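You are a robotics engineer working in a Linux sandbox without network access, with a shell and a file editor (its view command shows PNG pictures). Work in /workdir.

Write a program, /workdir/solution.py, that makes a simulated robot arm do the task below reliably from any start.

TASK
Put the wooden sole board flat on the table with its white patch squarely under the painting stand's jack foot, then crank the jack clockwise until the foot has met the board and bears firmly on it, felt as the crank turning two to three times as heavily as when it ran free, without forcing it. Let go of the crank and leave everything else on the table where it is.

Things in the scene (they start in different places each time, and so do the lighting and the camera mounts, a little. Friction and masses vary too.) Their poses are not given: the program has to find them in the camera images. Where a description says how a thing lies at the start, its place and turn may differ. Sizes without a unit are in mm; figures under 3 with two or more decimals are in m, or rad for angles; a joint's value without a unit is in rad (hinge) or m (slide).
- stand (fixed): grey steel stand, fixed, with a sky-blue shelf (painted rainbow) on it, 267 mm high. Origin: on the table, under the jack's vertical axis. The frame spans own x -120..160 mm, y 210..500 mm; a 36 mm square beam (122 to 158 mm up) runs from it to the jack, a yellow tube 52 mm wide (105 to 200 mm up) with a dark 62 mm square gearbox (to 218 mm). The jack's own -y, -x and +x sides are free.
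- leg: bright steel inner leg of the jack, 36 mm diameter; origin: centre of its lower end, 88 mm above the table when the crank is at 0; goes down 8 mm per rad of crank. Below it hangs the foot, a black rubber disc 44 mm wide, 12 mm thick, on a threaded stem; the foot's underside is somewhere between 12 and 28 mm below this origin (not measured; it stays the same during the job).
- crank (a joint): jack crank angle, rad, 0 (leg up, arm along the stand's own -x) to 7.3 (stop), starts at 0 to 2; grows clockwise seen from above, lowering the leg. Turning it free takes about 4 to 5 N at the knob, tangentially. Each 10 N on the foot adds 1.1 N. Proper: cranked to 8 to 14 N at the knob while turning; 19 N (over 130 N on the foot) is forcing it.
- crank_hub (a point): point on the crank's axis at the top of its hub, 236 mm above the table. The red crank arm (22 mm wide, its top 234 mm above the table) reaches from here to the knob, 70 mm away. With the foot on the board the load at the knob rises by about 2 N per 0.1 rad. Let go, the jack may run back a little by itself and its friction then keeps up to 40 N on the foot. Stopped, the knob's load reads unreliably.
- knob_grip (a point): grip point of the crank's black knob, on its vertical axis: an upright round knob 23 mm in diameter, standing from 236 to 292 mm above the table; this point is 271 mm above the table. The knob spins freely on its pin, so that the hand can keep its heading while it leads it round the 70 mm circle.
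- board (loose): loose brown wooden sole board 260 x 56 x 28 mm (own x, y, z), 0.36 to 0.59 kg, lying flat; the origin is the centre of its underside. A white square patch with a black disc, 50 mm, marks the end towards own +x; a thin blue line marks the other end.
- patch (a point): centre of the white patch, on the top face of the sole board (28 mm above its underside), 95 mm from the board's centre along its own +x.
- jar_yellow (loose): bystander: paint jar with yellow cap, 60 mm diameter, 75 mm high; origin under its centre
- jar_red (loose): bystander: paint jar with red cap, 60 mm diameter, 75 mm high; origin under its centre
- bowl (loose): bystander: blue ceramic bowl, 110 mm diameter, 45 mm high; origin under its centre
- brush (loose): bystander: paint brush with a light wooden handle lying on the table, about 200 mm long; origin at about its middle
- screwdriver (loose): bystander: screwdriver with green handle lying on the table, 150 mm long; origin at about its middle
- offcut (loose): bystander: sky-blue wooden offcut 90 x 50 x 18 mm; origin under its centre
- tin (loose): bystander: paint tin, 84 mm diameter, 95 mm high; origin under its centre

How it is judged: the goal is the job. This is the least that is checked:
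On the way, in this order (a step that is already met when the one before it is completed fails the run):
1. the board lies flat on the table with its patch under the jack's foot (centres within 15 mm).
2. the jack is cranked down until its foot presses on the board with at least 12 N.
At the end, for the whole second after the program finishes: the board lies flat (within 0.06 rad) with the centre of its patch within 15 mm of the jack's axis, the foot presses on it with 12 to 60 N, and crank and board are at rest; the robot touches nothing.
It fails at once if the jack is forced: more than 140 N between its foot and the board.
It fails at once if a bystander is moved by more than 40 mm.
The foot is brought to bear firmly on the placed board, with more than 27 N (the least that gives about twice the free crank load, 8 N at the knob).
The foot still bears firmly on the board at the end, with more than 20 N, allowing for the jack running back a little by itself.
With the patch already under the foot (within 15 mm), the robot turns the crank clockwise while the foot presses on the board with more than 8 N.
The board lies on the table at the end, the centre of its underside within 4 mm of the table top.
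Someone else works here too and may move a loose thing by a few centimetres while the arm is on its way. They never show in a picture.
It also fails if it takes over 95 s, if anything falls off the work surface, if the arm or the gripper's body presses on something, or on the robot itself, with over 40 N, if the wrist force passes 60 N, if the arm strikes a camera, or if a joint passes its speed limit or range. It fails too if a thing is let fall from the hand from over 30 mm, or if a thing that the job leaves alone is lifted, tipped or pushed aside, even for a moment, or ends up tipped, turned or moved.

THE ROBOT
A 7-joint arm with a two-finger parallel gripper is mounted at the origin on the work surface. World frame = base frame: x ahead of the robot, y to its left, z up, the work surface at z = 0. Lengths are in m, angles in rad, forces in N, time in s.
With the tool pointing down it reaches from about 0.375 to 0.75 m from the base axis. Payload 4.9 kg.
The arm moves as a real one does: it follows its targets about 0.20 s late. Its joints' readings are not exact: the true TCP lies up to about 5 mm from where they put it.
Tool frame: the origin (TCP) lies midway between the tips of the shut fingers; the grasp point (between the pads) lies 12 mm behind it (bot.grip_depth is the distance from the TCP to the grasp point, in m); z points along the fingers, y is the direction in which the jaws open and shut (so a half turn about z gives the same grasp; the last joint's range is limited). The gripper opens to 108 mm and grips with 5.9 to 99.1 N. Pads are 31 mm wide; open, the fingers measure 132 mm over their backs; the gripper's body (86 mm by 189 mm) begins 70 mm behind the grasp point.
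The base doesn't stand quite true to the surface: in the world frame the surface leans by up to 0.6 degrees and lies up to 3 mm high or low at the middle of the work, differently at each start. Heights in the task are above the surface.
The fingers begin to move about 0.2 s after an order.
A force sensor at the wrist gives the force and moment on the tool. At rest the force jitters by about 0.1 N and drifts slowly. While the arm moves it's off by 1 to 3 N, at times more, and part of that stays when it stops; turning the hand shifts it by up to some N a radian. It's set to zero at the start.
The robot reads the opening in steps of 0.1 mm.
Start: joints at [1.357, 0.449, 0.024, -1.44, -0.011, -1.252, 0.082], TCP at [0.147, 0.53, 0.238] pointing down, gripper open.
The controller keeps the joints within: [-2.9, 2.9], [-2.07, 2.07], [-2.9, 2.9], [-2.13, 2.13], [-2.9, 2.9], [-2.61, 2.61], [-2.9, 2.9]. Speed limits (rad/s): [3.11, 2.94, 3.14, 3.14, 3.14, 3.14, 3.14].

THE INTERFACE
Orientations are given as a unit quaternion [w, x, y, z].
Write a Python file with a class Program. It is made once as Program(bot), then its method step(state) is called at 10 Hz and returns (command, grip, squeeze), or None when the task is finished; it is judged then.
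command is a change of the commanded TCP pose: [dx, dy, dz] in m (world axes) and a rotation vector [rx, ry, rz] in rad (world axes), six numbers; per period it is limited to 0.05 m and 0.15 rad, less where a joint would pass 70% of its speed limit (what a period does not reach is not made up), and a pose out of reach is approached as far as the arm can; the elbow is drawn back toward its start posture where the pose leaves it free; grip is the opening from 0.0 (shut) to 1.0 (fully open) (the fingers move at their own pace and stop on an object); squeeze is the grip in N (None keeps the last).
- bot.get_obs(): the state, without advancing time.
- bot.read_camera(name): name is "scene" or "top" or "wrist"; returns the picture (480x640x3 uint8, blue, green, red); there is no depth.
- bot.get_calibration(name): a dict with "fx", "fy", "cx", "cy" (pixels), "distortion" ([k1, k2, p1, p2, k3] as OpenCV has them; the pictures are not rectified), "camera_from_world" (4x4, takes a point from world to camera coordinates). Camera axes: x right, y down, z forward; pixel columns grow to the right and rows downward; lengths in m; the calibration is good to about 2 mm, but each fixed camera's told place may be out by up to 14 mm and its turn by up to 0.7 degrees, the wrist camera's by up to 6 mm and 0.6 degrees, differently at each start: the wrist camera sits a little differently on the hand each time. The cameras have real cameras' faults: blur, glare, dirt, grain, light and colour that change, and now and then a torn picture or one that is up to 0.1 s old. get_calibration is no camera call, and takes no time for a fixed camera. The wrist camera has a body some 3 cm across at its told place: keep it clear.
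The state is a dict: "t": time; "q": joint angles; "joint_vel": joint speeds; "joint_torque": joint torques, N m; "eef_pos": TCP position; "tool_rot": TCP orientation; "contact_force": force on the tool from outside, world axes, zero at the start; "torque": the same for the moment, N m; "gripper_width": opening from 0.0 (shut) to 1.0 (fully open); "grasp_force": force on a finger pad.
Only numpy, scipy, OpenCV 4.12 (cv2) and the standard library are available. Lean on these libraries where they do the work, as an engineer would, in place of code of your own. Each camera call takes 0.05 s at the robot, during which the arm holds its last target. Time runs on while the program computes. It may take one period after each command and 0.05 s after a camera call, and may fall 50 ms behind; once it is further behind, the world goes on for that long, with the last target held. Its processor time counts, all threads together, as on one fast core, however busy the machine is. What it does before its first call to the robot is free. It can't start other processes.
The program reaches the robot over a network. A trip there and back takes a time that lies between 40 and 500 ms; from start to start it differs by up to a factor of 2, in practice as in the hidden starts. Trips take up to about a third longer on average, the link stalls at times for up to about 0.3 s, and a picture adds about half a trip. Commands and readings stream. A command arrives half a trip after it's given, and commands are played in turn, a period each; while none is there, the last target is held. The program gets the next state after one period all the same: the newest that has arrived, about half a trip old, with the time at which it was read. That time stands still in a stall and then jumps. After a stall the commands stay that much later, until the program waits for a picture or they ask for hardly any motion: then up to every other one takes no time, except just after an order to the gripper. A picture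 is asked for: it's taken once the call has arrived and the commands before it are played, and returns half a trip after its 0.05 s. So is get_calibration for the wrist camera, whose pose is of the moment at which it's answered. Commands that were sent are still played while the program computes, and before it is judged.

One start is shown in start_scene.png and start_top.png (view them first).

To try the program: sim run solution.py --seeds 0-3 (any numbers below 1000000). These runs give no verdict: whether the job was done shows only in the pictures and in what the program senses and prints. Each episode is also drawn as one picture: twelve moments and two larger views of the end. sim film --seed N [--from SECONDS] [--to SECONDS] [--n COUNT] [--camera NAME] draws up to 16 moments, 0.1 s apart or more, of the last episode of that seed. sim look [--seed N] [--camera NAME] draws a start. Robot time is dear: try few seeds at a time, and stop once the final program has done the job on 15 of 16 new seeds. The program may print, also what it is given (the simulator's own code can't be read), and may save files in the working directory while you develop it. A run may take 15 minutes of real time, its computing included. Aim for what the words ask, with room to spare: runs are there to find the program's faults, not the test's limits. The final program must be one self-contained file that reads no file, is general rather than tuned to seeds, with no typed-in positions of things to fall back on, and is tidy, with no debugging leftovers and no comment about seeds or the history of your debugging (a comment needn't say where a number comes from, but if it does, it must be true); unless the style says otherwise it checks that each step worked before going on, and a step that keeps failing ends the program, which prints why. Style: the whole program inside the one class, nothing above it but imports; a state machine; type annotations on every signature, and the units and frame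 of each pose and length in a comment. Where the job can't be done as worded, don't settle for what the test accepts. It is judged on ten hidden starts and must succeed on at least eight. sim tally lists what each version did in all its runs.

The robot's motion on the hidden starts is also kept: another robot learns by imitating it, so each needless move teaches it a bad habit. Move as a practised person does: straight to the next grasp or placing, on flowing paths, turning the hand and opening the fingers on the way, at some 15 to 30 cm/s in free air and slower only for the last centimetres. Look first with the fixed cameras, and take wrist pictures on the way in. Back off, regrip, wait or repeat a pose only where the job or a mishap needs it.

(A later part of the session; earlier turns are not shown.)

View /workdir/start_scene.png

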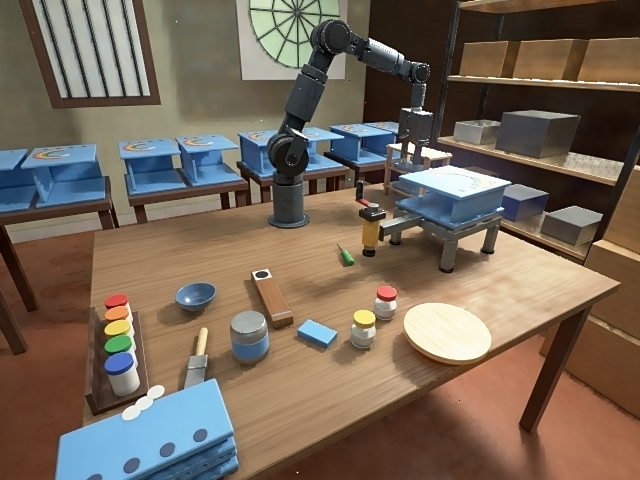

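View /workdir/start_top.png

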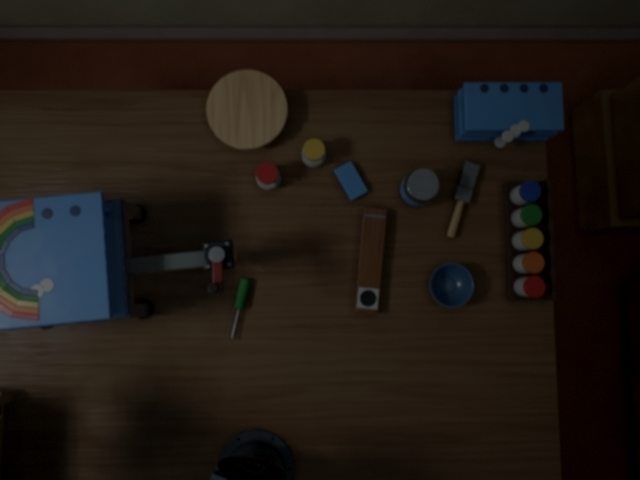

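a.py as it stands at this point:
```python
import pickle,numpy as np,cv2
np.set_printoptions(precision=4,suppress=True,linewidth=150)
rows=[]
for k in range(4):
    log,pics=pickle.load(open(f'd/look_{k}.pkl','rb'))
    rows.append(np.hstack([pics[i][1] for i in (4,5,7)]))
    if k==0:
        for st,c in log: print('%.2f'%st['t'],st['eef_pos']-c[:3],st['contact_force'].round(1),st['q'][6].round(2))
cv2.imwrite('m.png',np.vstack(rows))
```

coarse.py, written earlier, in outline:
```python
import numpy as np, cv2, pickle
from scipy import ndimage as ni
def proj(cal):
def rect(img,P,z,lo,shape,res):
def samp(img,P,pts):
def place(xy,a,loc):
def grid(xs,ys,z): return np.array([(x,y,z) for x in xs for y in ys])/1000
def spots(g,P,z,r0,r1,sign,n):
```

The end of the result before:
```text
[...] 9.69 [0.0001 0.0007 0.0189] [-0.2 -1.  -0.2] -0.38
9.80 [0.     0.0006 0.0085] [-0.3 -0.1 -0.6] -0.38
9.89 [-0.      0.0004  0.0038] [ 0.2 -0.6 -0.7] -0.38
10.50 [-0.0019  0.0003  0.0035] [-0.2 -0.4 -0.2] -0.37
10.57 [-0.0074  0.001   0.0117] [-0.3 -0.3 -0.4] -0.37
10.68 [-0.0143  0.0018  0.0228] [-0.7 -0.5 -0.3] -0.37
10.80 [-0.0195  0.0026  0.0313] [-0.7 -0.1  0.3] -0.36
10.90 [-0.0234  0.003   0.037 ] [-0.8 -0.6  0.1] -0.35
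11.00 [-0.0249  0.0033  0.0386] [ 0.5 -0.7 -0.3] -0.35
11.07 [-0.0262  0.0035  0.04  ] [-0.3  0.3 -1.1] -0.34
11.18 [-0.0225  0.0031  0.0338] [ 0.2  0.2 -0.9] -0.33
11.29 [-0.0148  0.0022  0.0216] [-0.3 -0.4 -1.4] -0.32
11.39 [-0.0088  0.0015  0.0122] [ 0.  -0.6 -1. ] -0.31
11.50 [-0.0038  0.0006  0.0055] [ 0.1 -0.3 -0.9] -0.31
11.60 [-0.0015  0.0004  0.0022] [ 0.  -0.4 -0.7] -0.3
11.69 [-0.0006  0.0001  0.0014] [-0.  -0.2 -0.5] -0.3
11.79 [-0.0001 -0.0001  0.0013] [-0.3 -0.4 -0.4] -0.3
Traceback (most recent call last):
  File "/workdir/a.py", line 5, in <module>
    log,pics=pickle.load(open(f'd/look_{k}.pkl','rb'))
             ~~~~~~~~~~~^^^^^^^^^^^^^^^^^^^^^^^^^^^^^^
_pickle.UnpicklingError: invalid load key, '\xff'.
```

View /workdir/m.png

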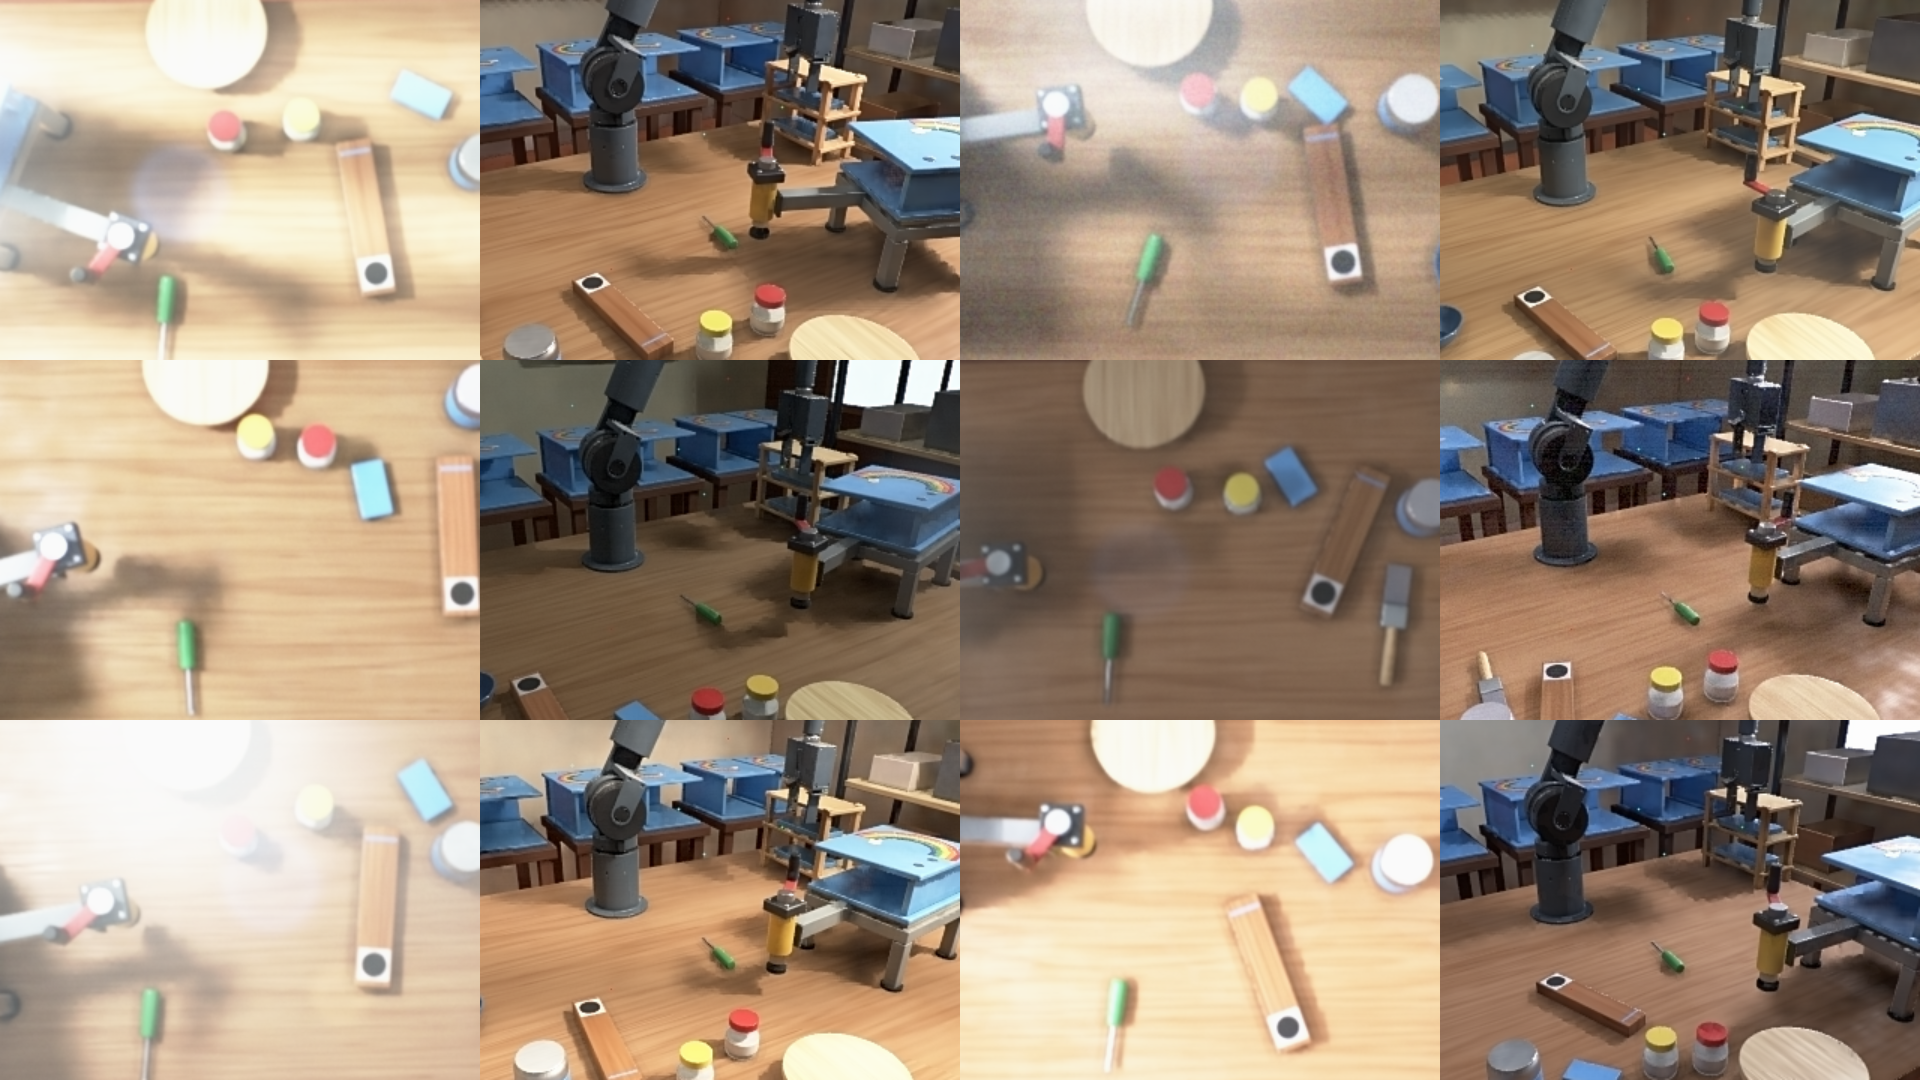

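```bash
cd /workdir; ls -la d; cat > a.py <<'E'
import pickle,numpy as np,cv2,glob
rows=[]
for f in sorted(glob.glob('d/look*')):
    try: log,pics=pickle.load(open(f,'rb'))
    except Exception as e: print(f,e); continue
    print(f,[round(p[3]['t'],2) for p in pics],pics[2][2]['camera_from_world'][:3,3])
    rows.append(np.hstack([pics[i][1] for i in (4,5,7)]))
cv2.imwrite('m.png',np.vstack(rows))
E
python3 a.py
```

View /workdir/m.png

View /workdir/pics/film_6_3.png

```text
total 32628
drwxr-xr-x 2 agent agent    4096 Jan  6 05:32 .
drwxr-xr-x 5 agent agent    4096 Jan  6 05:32 ..
-rw-r--r-- 1 agent agent 9286096 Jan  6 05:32 look_0.pkl
-rw-r--r-- 1 agent agent 9285499 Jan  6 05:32 look_1.pkl
-rw-r--r-- 1 agent agent 9286096 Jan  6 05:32 look_2.pkl
-rw-r--r-- 1 agent agent 2766646 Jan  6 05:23 probe_0.pkl
-rw-r--r-- 1 agent agent 2766646 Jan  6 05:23 probe_1.pkl
d/look_0.pkl [0.23, 0.4, 0.57, 6.53, 7.09, 10.23, 10.39, 12.09, 12.25, 12.4] [-0.14914287  0.5461353   1.30004552]
d/look_1.pkl [0.23, 0.38, 0.58, 4.84, 5.42, 10.12, 10.28, 11.94, 12.12, 12.28] [-0.1209785   0.56638288  1.28221054]
d/look_2.pkl invalid load key, '\xff'.
```

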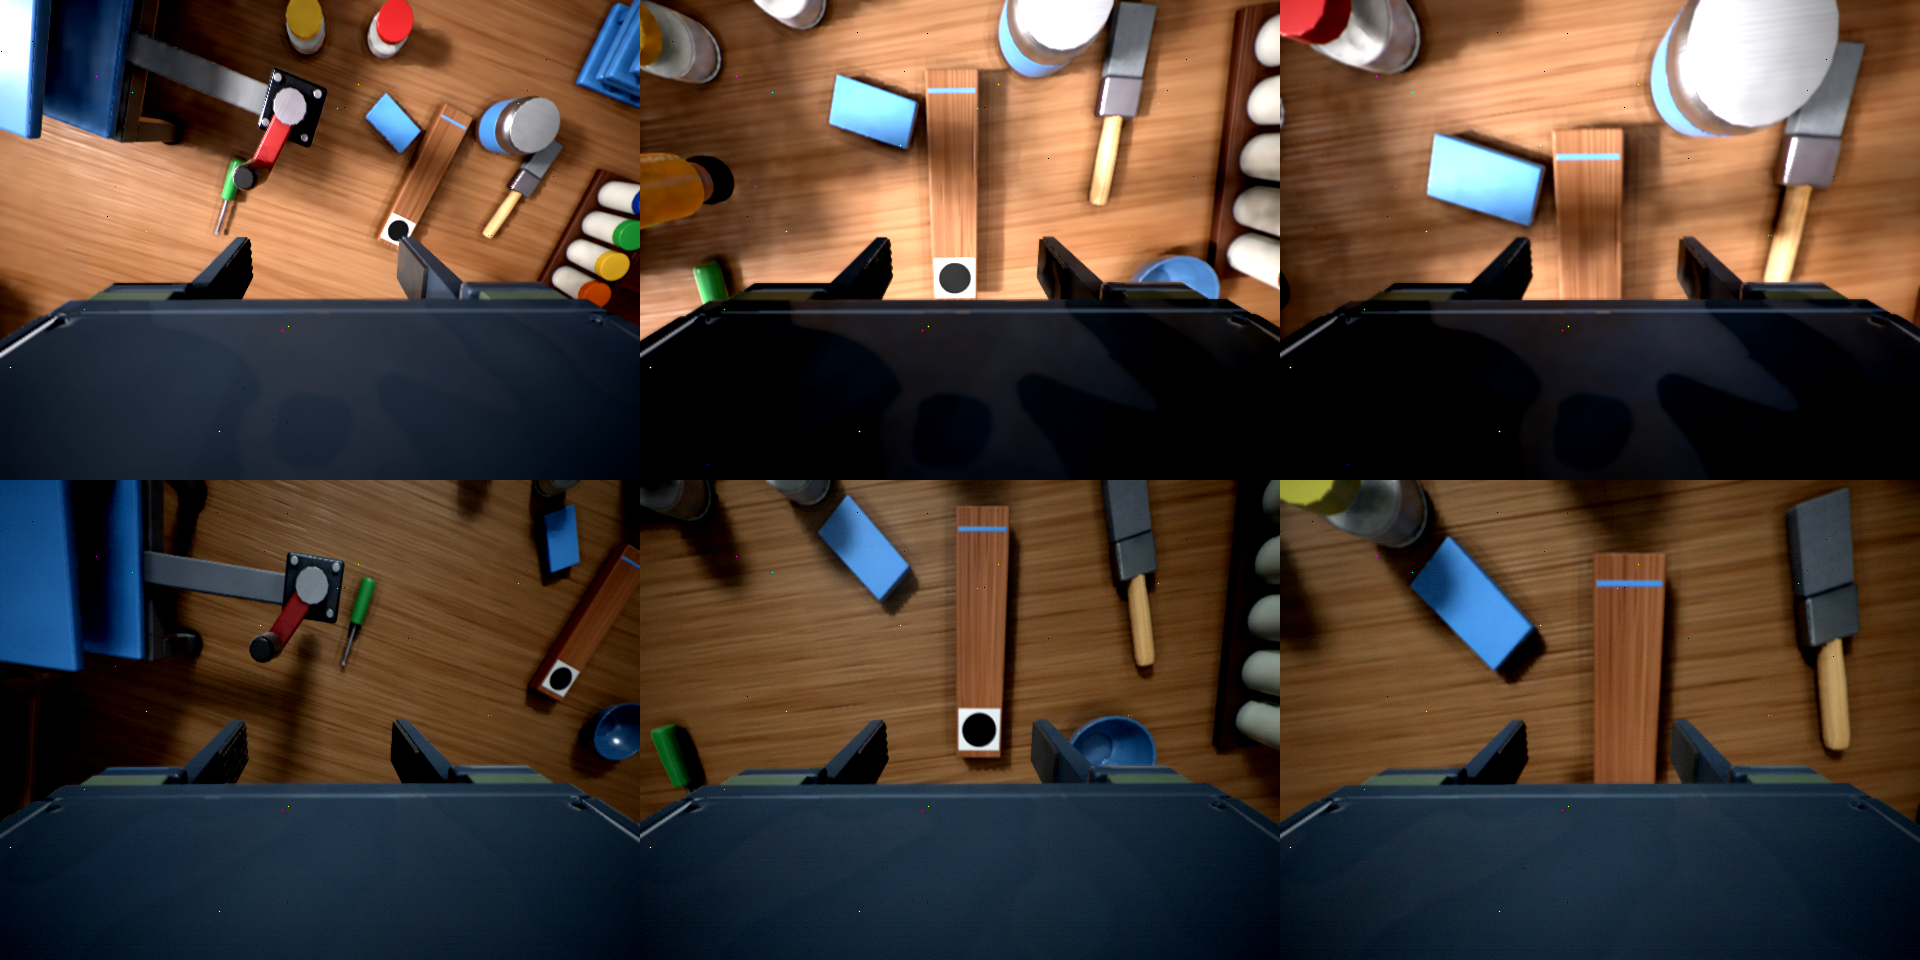

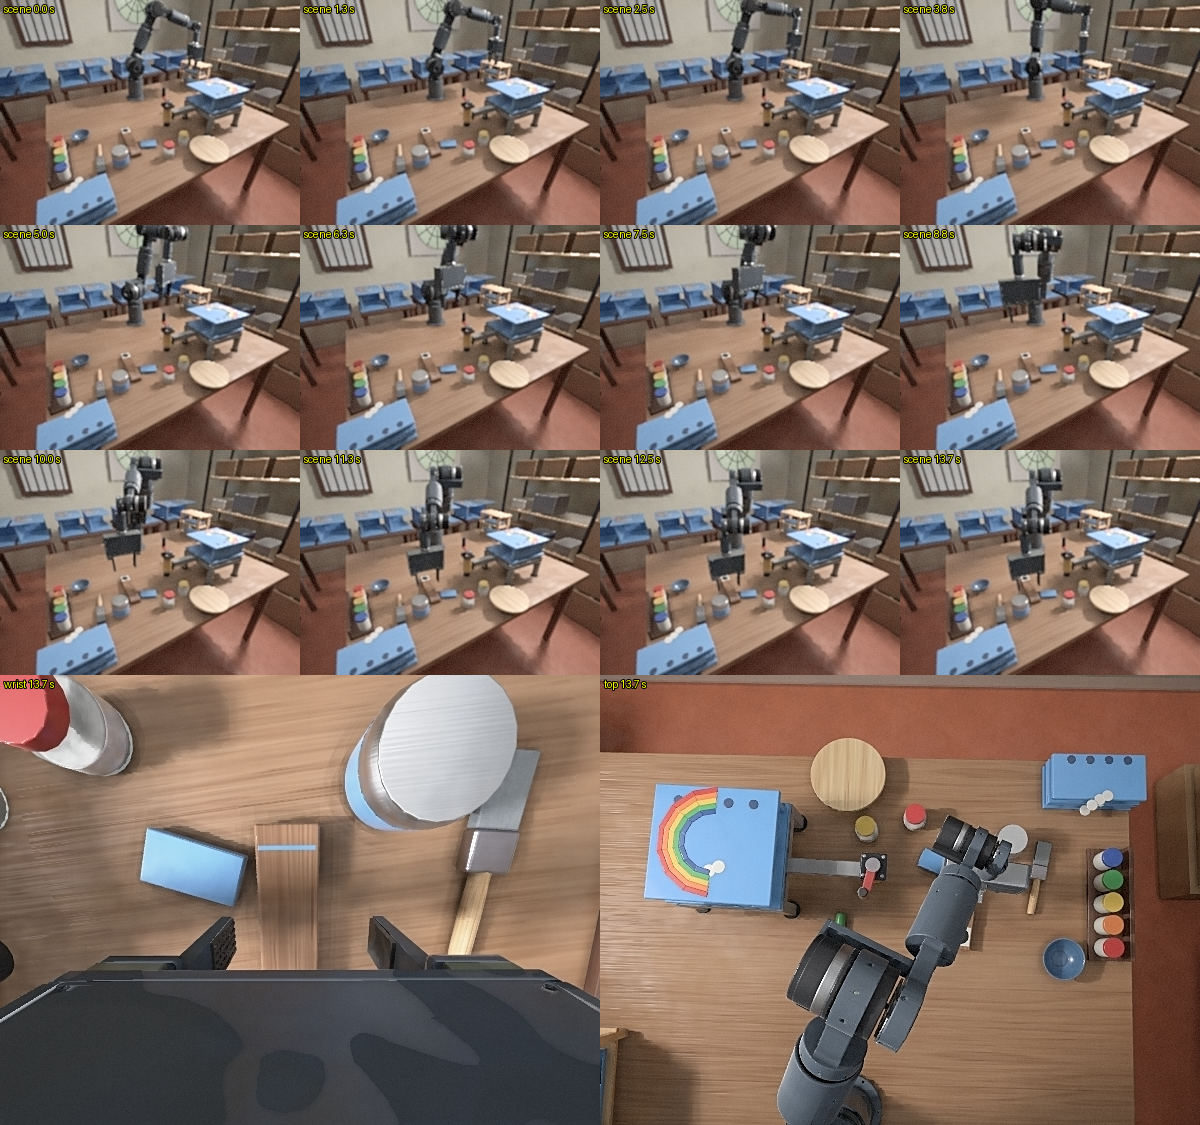

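```bash
cd /workdir; cat > a.py <<'E'
import pickle,numpy as np,cv2,glob
from coarse import *
z=lambda i,x,y,w,h,s:cv2.resize(i[y:y+h,x:x+w],None,fx=s,fy=s,interpolation=cv2.INTER_CUBIC)
A=pickle.load(open('d/look_0.pkl','rb'))[1];B=pickle.load(open('d/look_1.pkl','rb'))[1]
g=lambda i:(255*(i/255.)**.6).astype(np.uint8)
cv2.imwrite('m.png',np.vstack([np.hstack([z(g(A[4][1]),210,50,160,150,5),z(g(B[4][1]),220,50,160,150,5)]),z(g(A[5][1]),160,220,320,100,5),z(g(B[5][1]),160,220,320,100,5)]))
cv2.imwrite('m2.png',np.hstack([z(g(A[8][1]),200,130,180,200,5),z(g(B[8][1]),200,130,180,200,5)]))
for X in (A,B):
  for k,zz in ((5,.028),):
    b=detect(X[k][1],proj(X[k][2]))[0][0];print(b)
    xs=np.arange(-240,50,.5)
    p=samp(X[k][1].astype(np.float32),proj(X[k][2]),place(b[1],np.array([b[2]]),grid(xs,[0],28)))[0]
    d=np.abs(np.gradient(p,axis=0)).sum(1);print([(xs[i],int(d[i])) for i in range(1,len(d)-1) if d[i]>8 and d[i]>=d[max(i-3,0):i+4].max()])
    for x in (0,-208,-100):
      ys=np.arange(-40,40,.5)
      p=samp(X[k][1].astype(np.float32),proj(X[k][2]),place(b[1],np.array([b[2]]),grid([x],ys,28)))[0]
      d=np.abs(np.gradient(p,axis=0)).sum(1);print(x,[(float(ys[i]),int(d[i])) for i in range(1,len(d)-1) if d[i]>8 and d[i]>=d[max(i-3,0):i+4].max()])
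  k=4;j=detect(X[k][1],proj(X[k][2]))[1][0];print(j)
  for zz,a,y in ((236,j[2],0),(218,j[3],0),(218,j[3],23),(292,j[2],0)):
      xs=np.arange(-50,100,.5)
      p=samp(X[k][1].astype(np.float32),proj(X[k][2]),place(j[1],np.array([a]),grid(xs,[y],zz)))[0]
      d=np.abs(np.gradient(p,axis=0)).sum(1);print(zz,y,[(float(xs[i]),int(d[i])) for i in range(1,len(d)-1) if d[i]>8 and d[i]>=d[max(i-3,0):i+4].max()])
E
python3 a.py
```

View /workdir/m.png

View /workdir/m2.png

```text
(np.float32(2.7509482), array([ 0.456, -0.29 ]), np.float64(3.036872898470133), np.float32(1.3678026), np.float32(1.1419991), np.float32(-0.044350058))
[(np.float64(-238.5), 10), (np.float64(-235.0), 16), (np.float64(-232.0), 9), (np.float64(-228.0), 12), (np.float64(-224.5), 20), (np.float64(-209.0), 76), (np.float64(-204.0), 65), (np.float64(-27.5), 40), (np.float64(-20.5), 187), (np.float64(18.5), 145), (np.float64(25.0), 78), (np.float64(40.0), 18), (np.float64(45.5), 19)]
0 [(-27.0, 53), (-20.5, 157), (19.5, 139), (26.0, 115)]
-208 [(-36.0, 14), (-24.5, 37), (-22.0, 59), (18.5, 8), (30.5, 60)]
-100 [(-26.5, 23), (-24.0, 20), (-12.0, 28), (-9.5, 20), (0.5, 9), (6.5, 15), (9.0, 17), (17.0, 8), (28.5, 32)]
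(1.5000000000000002, array([ 0.606, -0.068]), np.float64(3.0106929596902186), np.float64(6.230825429619756), np.float32(1.9444617), np.float32(0.8737687), np.float32(1.3651958))
236 0 [(-44.5, 9), (-40.0, 12), (-28.0, 40), (-16.5, 125), (13.0, 13), (16.0, 83), (57.0, 48), (64.5, 11), (81.5, 46), (97.5, 14)]
218 0 [(-49.5, 8), (-45.5, 8), (-43.5, 15), (-41.0, 21), (-38.0, 16), (-35.5, 18), (-15.5, 77), (19.0, 138), (30.5, 39), (43.5, 12), (48.0, 12), (53.5, 39), (58.0, 25), (68.5, 22), (73.0, 14), (92.5, 27)]
218 23 [(-46.5, 38), (-44.0, 32), (-40.0, 15), (-37.5, 10), (-35.5, 10), (-30.5, 41), (-26.0, 104), (-18.5, 106), (-0.5, 8), (15.0, 9), (19.5, 116), (27.0, 130), (30.5, 37), (47.0, 9), (60.5, 67), (65.5, 36)]
292 0 [(-46.0, 27), (-43.5, 43), (-38.0, 25), (-35.5, 70), (-29.0, 13), (-19.0, 47), (-11.5, 11), (-8.0, 134), (7.5, 10), (14.0, 50), (20.5, 13), (23.0, 14), (25.0, 8), (39.0, 12), (47.0, 15), (51.0, 55), (60.0, 23), (66.0, 23), (68.0, 26), (74.5, 32), (79.0, 64), (82.5, 17), (89.5, 57), (95.0, 11), (98.5, 12)]
(np.float32(3.5213923), array([ 0.468, -0.318]), np.float64(2.9845130209103035), np.float32(3.392718), np.float32(1.7039256), np.float32(-0.16215295))
[(np.float64(-227.0), 45), (np.float64(-209.5), 59), (np.float64(-205.0), 58), (np.float64(-155.0), 83), (np.float64(-148.0), 8), (np.float64(-124.5), 8), (np.float64(-26.5), 74), (np.float64(-21.0), 111), (np.float64(20.0), 104), (np.float64(26.0), 67), (np.float64(33.5), 37), (np.float64(45.5), 9)]
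0 [(-26.0, 83), (-21.0, 136), (21.0, 111), (26.0, 94)]
-208 [(-30.0, 41), (20.5, 69), (27.5, 12)]
-100 [(-29.0, 13), (-25.5, 10), (-23.5, 10), (-13.0, 8), (9.5, 9), (13.0, 16), (25.5, 52), (38.0, 21)]
(1.5000000000000002, array([0.454, 0.16 ]), np.float64(2.6965336943312392), np.float64(0.1832595714594046), np.float32(1.5571375), np.float32(1.1720846), np.float32(1.3206798))
236 0 [(-38.5, 12), (-30.5, 64), (-19.0, 80), (14.5, 76), (18.0, 12), (58.0, 29), (62.0, 10), (66.0, 17), (69.5, 20), (93.0, 53)]
218 0 [(-48.5, 8), (-45.5, 14), (-38.5, 11), (-34.5, 9), (-30.0, 66), (-14.5, 70), (21.5, 81), (25.0, 14), (29.0, 63), (36.0, 13), (39.5, 16), (44.0, 12), (46.5, 18), (53.5, 9), (57.0, 12), (60.5, 8), (63.5, 13), (66.0, 24), (69.5, 8), (75.5, 17), (78.0, 23), (82.0, 9), (84.0, 8), (87.0, 11), (96.0, 9)]
218 23 [(-17.0, 8), (-13.0, 17), (1.5, 8), (4.5, 15), (16.5, 12), (21.5, 68), (28.0, 43), (31.5, 47), (43.0, 13), (46.5, 22), (51.0, 13), (53.5, 16), (56.5, 40), (59.5, 9), (61.5, 13), (70.0, 14), (82.5, 24), (88.5, 25), (92.0, 9)]
292 0 [(-49.0, 10), (-44.0, 12), (-39.5, 11), (-31.5, 8), (-25.5, 17), (-21.0, 49), (-18.0, 36), (-11.5, 155), (13.0, 77), (28.5, 8), (32.0, 33), (46.5, 8), (55.0, 16), (57.5, 49), (62.0, 19), (76.0, 68), (87.0, 11), (93.0, 12)]
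```

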